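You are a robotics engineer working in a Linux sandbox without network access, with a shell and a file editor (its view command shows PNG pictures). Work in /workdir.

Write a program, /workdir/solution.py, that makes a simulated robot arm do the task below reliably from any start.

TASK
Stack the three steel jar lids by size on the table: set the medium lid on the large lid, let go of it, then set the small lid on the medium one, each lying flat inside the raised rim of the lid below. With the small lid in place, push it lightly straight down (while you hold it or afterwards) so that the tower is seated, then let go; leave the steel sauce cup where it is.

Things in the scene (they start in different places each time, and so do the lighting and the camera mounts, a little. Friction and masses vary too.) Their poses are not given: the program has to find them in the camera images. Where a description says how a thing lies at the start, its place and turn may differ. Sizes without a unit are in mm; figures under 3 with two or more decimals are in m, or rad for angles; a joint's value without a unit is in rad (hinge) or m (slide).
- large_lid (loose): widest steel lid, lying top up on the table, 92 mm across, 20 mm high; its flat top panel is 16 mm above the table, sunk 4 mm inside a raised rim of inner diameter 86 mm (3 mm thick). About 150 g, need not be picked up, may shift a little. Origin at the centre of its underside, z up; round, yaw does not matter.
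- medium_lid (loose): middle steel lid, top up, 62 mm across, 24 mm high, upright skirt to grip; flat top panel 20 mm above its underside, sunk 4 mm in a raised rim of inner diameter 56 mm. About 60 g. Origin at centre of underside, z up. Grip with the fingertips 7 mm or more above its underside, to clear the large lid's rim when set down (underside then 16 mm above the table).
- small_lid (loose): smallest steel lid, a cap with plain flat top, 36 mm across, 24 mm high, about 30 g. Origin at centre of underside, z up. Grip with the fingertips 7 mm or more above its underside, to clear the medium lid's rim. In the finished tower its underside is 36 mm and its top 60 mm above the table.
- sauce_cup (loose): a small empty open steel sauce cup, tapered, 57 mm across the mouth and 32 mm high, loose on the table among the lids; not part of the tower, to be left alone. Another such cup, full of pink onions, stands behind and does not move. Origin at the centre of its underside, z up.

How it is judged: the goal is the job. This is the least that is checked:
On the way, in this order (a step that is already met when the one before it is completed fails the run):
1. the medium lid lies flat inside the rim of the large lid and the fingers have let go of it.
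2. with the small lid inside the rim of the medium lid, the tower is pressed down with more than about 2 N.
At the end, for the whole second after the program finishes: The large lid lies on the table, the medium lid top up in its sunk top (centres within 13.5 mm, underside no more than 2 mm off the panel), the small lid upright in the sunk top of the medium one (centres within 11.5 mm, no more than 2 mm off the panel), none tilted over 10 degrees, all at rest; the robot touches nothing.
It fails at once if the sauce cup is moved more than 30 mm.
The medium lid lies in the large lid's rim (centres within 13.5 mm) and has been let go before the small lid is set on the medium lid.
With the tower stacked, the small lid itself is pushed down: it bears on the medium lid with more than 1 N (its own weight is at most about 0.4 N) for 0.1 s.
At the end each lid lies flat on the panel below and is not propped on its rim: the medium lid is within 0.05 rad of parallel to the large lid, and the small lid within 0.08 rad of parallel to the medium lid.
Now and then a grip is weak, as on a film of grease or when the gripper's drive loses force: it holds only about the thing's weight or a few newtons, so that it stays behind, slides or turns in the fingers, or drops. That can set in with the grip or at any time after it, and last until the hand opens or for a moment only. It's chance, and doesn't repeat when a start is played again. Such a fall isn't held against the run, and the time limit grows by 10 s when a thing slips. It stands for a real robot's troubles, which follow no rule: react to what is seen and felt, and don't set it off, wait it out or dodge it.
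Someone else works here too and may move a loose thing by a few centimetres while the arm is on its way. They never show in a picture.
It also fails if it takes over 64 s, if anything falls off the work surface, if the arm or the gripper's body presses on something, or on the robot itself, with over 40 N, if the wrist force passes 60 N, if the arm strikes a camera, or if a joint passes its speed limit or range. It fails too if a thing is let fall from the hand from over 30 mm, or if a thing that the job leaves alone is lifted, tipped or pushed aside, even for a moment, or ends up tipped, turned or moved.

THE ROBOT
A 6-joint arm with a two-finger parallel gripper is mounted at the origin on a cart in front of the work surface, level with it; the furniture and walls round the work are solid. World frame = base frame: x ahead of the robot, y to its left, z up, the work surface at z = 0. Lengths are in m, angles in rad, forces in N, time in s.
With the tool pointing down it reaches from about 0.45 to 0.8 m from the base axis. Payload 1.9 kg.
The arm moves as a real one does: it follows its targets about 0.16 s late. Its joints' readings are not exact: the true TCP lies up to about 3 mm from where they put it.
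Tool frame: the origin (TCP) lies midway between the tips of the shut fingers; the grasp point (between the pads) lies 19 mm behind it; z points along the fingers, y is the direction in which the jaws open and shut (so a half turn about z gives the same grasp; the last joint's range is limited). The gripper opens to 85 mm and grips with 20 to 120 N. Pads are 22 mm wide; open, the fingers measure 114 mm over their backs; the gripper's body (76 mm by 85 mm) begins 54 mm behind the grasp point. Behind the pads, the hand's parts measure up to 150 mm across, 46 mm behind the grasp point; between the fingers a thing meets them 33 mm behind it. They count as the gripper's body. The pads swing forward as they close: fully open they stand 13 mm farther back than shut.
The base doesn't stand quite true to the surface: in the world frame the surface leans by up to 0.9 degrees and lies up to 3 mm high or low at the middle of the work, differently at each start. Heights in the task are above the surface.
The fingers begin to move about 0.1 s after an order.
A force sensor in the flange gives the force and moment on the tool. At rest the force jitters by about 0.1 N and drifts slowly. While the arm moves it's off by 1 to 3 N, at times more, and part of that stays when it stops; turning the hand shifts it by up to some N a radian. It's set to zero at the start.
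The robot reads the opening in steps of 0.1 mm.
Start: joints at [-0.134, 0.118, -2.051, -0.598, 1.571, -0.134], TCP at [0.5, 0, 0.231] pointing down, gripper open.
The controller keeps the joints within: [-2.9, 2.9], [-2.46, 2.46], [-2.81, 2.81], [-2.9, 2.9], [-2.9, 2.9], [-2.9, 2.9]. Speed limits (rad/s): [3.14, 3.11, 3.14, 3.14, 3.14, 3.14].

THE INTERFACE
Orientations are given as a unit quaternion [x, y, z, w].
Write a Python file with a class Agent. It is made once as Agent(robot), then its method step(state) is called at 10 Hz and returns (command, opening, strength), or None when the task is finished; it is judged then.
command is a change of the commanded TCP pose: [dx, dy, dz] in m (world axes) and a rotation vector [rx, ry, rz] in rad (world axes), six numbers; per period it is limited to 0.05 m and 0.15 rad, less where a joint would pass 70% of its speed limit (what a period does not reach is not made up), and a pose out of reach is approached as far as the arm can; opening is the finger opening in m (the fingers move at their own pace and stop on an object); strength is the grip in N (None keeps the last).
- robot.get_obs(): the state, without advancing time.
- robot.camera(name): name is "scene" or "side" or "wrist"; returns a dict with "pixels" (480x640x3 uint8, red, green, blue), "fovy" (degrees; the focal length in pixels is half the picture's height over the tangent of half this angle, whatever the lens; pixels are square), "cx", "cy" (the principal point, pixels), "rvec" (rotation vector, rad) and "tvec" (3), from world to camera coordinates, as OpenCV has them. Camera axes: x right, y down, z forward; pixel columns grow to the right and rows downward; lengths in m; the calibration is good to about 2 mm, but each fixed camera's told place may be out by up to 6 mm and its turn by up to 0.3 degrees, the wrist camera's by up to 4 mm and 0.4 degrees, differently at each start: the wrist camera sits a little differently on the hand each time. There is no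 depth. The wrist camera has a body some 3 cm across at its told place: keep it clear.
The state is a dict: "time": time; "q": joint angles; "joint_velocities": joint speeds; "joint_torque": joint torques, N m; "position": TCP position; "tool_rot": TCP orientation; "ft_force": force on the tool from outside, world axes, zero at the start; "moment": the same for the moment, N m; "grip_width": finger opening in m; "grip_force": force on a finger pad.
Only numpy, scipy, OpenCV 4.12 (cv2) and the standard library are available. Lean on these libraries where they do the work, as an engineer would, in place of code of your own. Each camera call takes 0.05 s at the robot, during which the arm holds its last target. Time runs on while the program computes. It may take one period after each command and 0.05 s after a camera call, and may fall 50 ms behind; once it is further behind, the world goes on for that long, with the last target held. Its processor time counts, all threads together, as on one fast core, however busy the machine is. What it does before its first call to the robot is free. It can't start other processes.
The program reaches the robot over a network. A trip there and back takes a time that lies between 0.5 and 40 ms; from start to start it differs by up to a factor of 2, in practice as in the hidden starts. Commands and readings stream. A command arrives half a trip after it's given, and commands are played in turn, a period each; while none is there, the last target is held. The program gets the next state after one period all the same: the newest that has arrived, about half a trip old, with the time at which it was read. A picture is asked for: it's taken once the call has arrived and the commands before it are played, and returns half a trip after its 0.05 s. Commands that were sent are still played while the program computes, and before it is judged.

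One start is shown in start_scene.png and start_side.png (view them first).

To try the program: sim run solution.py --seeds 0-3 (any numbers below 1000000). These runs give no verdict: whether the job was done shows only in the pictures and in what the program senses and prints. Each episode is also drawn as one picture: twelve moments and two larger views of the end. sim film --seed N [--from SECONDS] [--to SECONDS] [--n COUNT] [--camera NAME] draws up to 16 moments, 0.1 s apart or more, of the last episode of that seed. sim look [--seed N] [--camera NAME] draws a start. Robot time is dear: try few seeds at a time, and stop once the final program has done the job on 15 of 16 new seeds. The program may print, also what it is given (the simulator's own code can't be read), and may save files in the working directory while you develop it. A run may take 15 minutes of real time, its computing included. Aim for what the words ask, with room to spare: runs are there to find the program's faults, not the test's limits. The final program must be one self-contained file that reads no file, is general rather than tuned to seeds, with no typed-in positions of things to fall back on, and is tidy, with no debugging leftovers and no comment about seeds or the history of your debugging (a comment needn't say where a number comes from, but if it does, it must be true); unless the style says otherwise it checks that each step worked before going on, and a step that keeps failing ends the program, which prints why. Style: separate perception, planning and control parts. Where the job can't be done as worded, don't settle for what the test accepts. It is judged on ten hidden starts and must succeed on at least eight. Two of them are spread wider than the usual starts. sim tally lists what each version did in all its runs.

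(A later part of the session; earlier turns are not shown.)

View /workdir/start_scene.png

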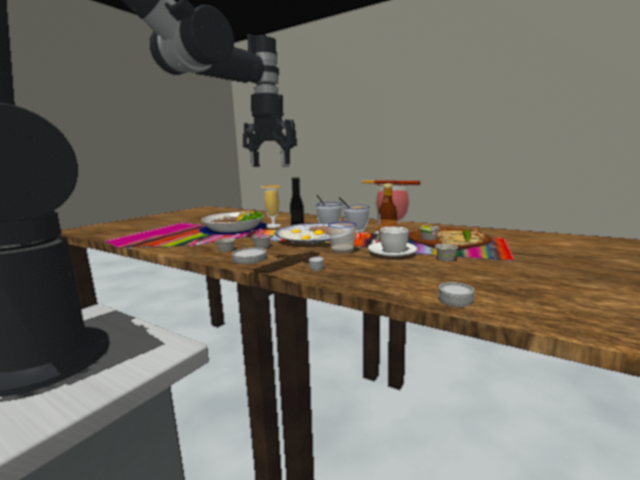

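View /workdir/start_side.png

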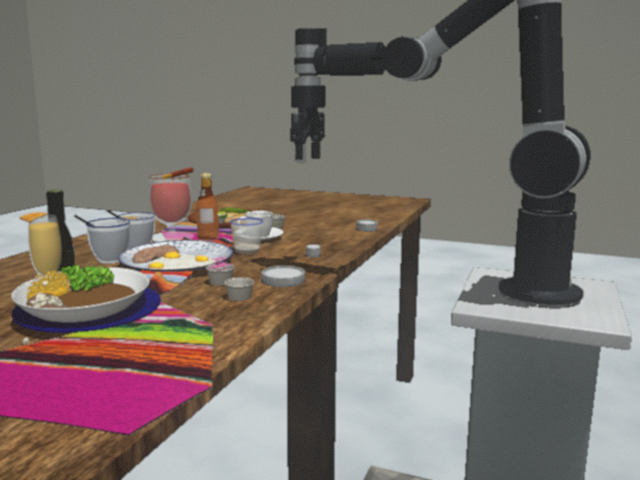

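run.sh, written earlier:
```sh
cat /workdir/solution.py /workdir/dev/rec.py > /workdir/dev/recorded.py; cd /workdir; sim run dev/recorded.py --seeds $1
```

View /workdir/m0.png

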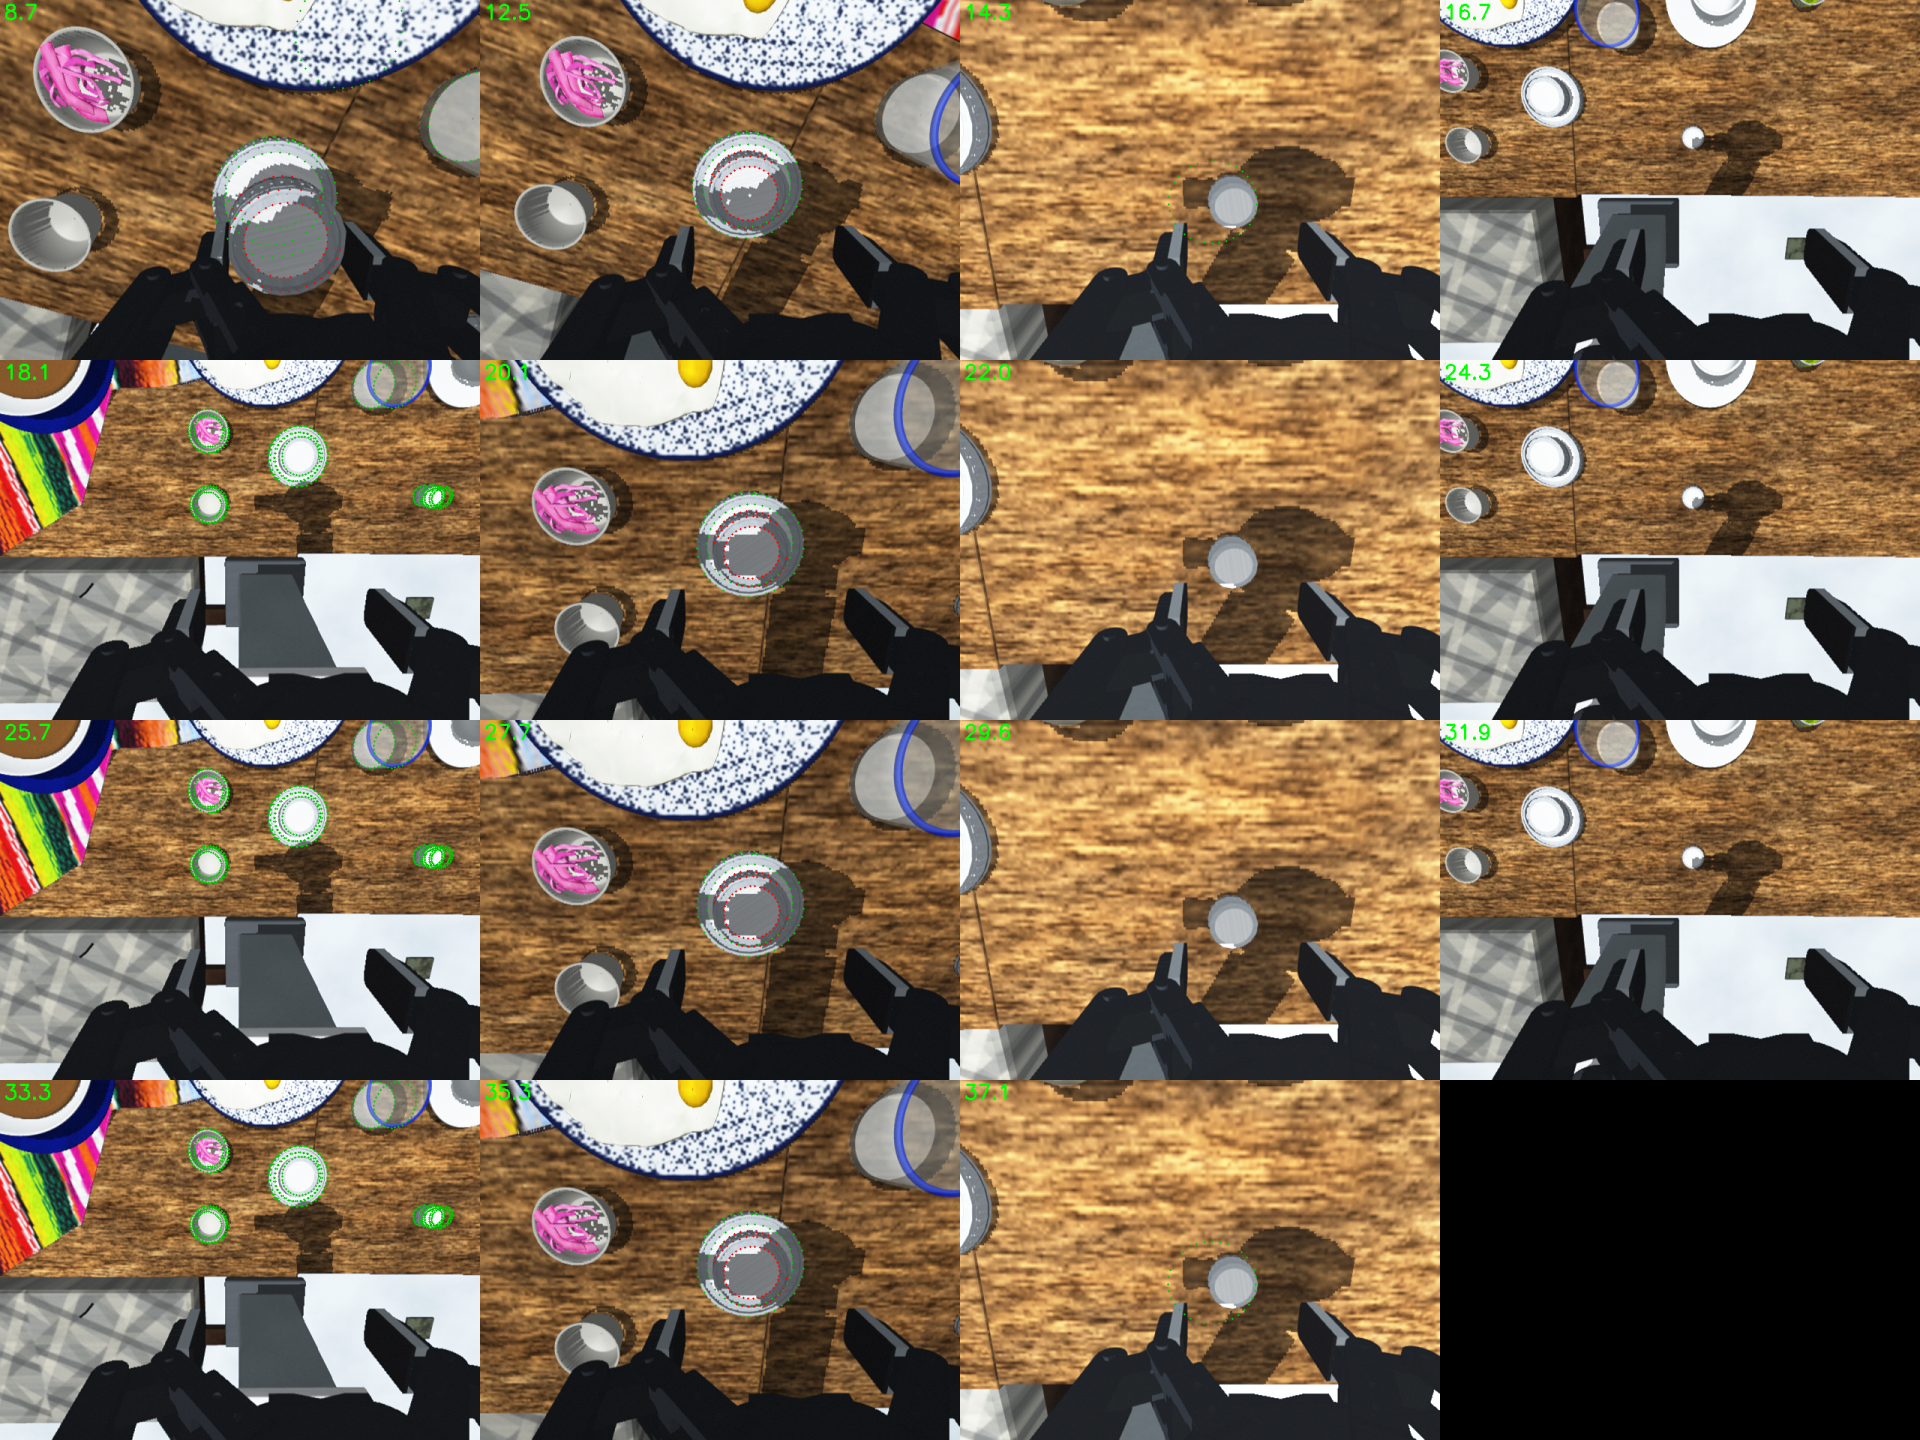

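```bash
cd /workdir; cat > dev/ed.py <<'E'
class Ed:
    def __enter__(s): s.s=open('/workdir/solution.py').read(); return s
    def __exit__(s,t,*a):
        if t is None: open('/workdir/solution.py','w').write(s.s)
    def rep(s,a,b):
        assert s.s.count(a)==1,(a,s.s.count(a)); s.s=s.s.replace(a,b)
    def sub(s,a,b,new):
        i=s.s.index(a); j=s.s.index(b,i); s.s=s.s[:i]+new+s.s[j:]
E
PYTHONPATH=dev python3 - <<'E'
from ed import Ed
with Ed() as e:
    e.rep("np.log((self.blue + 10) / (red + 10))","(self.blue + 10) / (red + 10)")
    e.rep("TINT, the log of blue over red","TINT, blue over red")
    e.rep("(0.03, 0.08)[channel]","(0.03, 0.05)[channel]")
    e.rep("TINT, 0.12, 0.012","TINT, 0.08, 0.012")
    e.rep("fit.support > 0.5 and","fit.support > 0.6 and")
    e.sub('        for fit in sightings(view, lid, self.lids[lid], 0.08','        return False','''        for lift in (0.0, -0.01, 0.01):
            for fit in sightings(view, lid, self.lids[lid] + lift * UP, 0.08, height_doubt=0.015):
                if lid is LARGE or kind_of_top(view, fit) == "flat":
                    self.lids[lid] = fit.position
                    return True
''')
E
OMP_NUM_THREADS=1 python3 dev/t5.py | head -14; sh dev/run.sh 2-5 | tee o.txt
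```

```text
0.5763382539999999 {'large lid': array([596. ,  28.9,   3.8]), 'medium lid': array([ 569.7, -121. ,    5. ]), 'small lid': array([ 534.5, -197.7,   14.8])} [array([0.5, 0.2, 0. ])]
2 False [(array([ 569.2, -122.6,    0.1]), array([ -1.1,  -0.9, -57.9]), np.float64(1.0), np.float64(1.0))]
2 True [(array([ 569.3, -122.5,    0.3]), array([ -1. ,  -0.9, -57.7]), np.float64(0.7916666666666666), np.float64(1.0))]
3 False [(array([ 569.2, -122.8,    0.6]), array([ 0.4, -1.7, -6.6]), np.float64(1.0), np.float64(0.7083333333333334))]
3 True []
4 False [(array([ 569.9, -124.1,   58.5]), array([ 0.2, -1.6, -7.3]), np.float64(0.8857142857142857), np.float64(0.4861111111111111))]
4 True []
5 False []
5 True [(array([595.5,  27.9,  60.3]), array([ 0.1, -1.6, -7.4]), np.float64(0.9734513274336283), np.float64(0.7902097902097902))]
{'large lid': array([491. ,  94.7,   3.4]), 'medium lid': array([ 551.8, -296.3,    4. ])} [array([ 0.6, -0.4,  0. ])]
{'large lid': array([528.5, 112.2,  -2.4]), 'medium lid': array([ 579.6, -259.2,   -3.5]), 'small lid': array([ 488.5, -417.6,  -11.7])} [array([0.5, 0.2, 0. ])]
100  | 0.99/1.00fl z-2 | 1.00/1.00fl z-4 | 
101  | 0.99/1.00fl z-3 | 1.00/1.00fl z-8 | 0.99/1.00fl z-1
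102  | 1.00/1.00fl z-4 |  | 1.00/1.00fl z-8
seed 2: ran (29.62 s, 1.22 s of it while the program computed)
  peaks (forces smoothed over 0.04 s; joint_speed as a share of its limit): {'wrist_N': 7.94, 'joint_speed': 0.38}; upsets: ['medium_lid was moved 19 mm at 4.0 s']
  printed:
    rec 897965
     14.8 s  the medium lid is seated, 0.5 mm off centre
     23.8 s  the small lid is seated, 1.0 mm off centre
     27.3 s  pressed with 8.2 N
     28.2 s  the small lid is seated, 1.1 mm off centre
     28.2 s  done: the tower is stacked and pressed
seed 3: stopped at 64.00 s: out of time (64.0 s, 3.16 s of it while the program computed)
  peaks (forces smoothed over 0.04 s; joint_speed as a share of its limit): {'wrist_N': 8.61, 'joint_speed': 0.39}; upsets: ['medium_lid was moved 25 mm at 4.4 s']
  printed:
    rec 957411
     15.7 s  the medium lid is seated, 0.4 mm off centre
     20.3 s  setback: the small lid does not sit level in the fingers
     35.2 s  setback: the small lid does not sit level in the fingers
     50.0 s  setback: the small lid does not sit level in the fingers
seed 4: ran (29.06 s, 1.1 s of it while the program computed)
  peaks (forces smoothed over 0.04 s; joint_speed as a share of its limit): {'wrist_N': 7.31, 'joint_speed': 0.27}
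  printed:
    rec 023457
     13.5 s  the medium lid is seated, 1.0 mm off centre
     23.9 s  the small lid is seated, 1.1 mm off centre
     26.7 s  pressed with 6.6 N
     27.7 s  the small lid is seated, 1.5 mm off centre
     27.7 s  done: the tower is stacked and pressed
seed 5: ran (37.08 s, 1.65 s of it while the program computed)
  peaks (forces smoothed over 0.04 s; joint_speed as a share of its limit): {'wrist_N': 8.6, 'joint_speed': 0.37}
  printed:
    rec 732209
      4.9 s  setback: no small lid to be seen lying top up
     19.5 s  the medium lid is seated, 0.7 mm off centre
     31.6 s  the small lid is seated, 0.4 mm off centre
     34.8 s  pressed with 6.6 N
     35.7 s  the small lid is seated, 0.6 mm off centre
     35.7 s  done: the tower is stacked and pressed
seed 2 drawn, picture: /workdir/pics/film_11_2.png
seed 3 drawn, picture: /workdir/pics/film_11_3.png
seed 4 drawn, picture: /workdir/pics/film_11_4.png
seed 5 drawn, picture: /workdir/pics/film_11_5.png
4 run
```

```bash
cd /workdir; python3 dev/show.py 732209 0 10 | grep -v cup; cp m0.png m1.png; python3 dev/show.py 957411 17 22 | grep -v cup; python3 - <<'E'
import sys; sys.path.insert(0,'dev')
from show import *
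P=[e for e in load('732209') if e[0]=='pic']
a=cv2.imread('m0.png')[:480]
c=[P[1][2]['pixels'][...,::-1],P[2][2]['pixels'][...,::-1]]
v=S.View(P[1][2]); u,w=v.project(np.array([.4885,-.4176,.012])).astype(int)
z=[cv2.resize(x[w-30:w+30,u-30:u+30],(480,480),interpolation=cv2.INTER_NEAREST) for x in c]
t=cv2.cvtColor(cv2.resize(np.clip(v.channels[w-30:w+30,u-30:u+30,1]*200,0,255).astype('u1'),(480,480),interpolation=cv2.INTER_NEAREST),8)
cv2.imwrite('m0.png',np.vstack([a,np.hstack(z+[t,t*0])]))
E
```

View /workdir/m0.png

```text
PIC 1.1 [519.8  98.8 330.7] None
PIC 2.6 [ 520.3 -198.   330.5] None
      large lid  [527.1 111.2   0. ] [527.7 111.9   2.4] 1.00 1.00
      medium lid  [639.6 166.7   0. ] [640.3 167.3  -4. ] 0.81 1.00
      medium lid  [542.1 243.2   0. ] [539.5 249.3 -18.3] 0.60 1.00
      large lid  [529.3 108.4   0. ] [528.2 112.8  -3.1] 0.96 1.00
      large lid  [721.3 -74.6   0. ] [719.6 -76.    8.5] 0.49 0.60
      medium lid  [ 578.8 -259.1    0. ] [ 579.7 -259.2   -4.2] 0.97 1.00
      small lid  [ 491.8 -410.6    0. ] [ 489.5 -414.4   -6.8] 0.65 1.00
PIC 4.9 [528.2 110.1  99. ] None
      large lid  [526.2 111.9   2.4] [526.3 112.   -1.9] 1.00 1.00
PIC 6.8 [519.8 101.1 329. ] None
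PIC 8.3 [ 519.9 -198.6  331.2] None
      large lid  [526.1 110.5   0. ] [527.6 111.9   1.7] 1.00 1.00
      medium lid  [638.6 166.    0. ] [640.1 167.2  -3. ] 0.75 1.00
      medium lid  [542.6 242.5   0. ] [539.5 248.5 -16.8] 0.61 1.00
      large lid  [528.9 109.3   0. ] [528.3 112.3  -2.5] 0.94 1.00
      large lid  [720.9 -73.7   0. ] [719.5 -76.1   9.1] 0.49 0.60
      medium lid  [ 579.9 -259.7    0. ] [ 579.7 -259.2   -4.2] 0.99 1.00
      small lid  [ 491.4 -409.7    0. ] [ 489.4 -414.9   -7.7] 0.69 1.00
PIC 17.5 [ 479.1 -169.2   54.5] None
      small lid  [ 479.9 -169.1    2.7] [ 476.1 -170.1   -6.4] 1.00 1.00
PIC 18.8 [ 476.  -170.     5.3] None
      small lid  [ 475.1 -170.1   -6.4] [ 476.1 -170.2   -5.7] 1.00 1.00
      small lid steel [ 484.1 -165.1   -6.4] [ 484.5 -165.    -5.5] 0.44 1.00
PIC 20.2 [ 477.1 -170.5   63.5] small lid
      small lid  [ 476.2 -171.5   51.6] [ 476.8 -171.    52.4] 0.54 0.64
      small lid steel [ 484.2 -166.5   51.6] [ 484.3 -166.9   50.2] 0.45 0.85
      small lid  [ 474.2 -172.5   46.6] [ 475.4 -171.4   49.6] 0.53 0.65
      small lid steel [ 484.2 -168.5   46.6] [ 483.5 -167.5   48.1] 0.39 0.86
      small lid  [ 472.2 -173.5   41.6] [ 473.8 -172.2   44.6] 0.48 0.67
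      small lid steel [ 483.2 -169.5   41.6] [ 482.2 -168.4   44.6] 0.40 0.88
```

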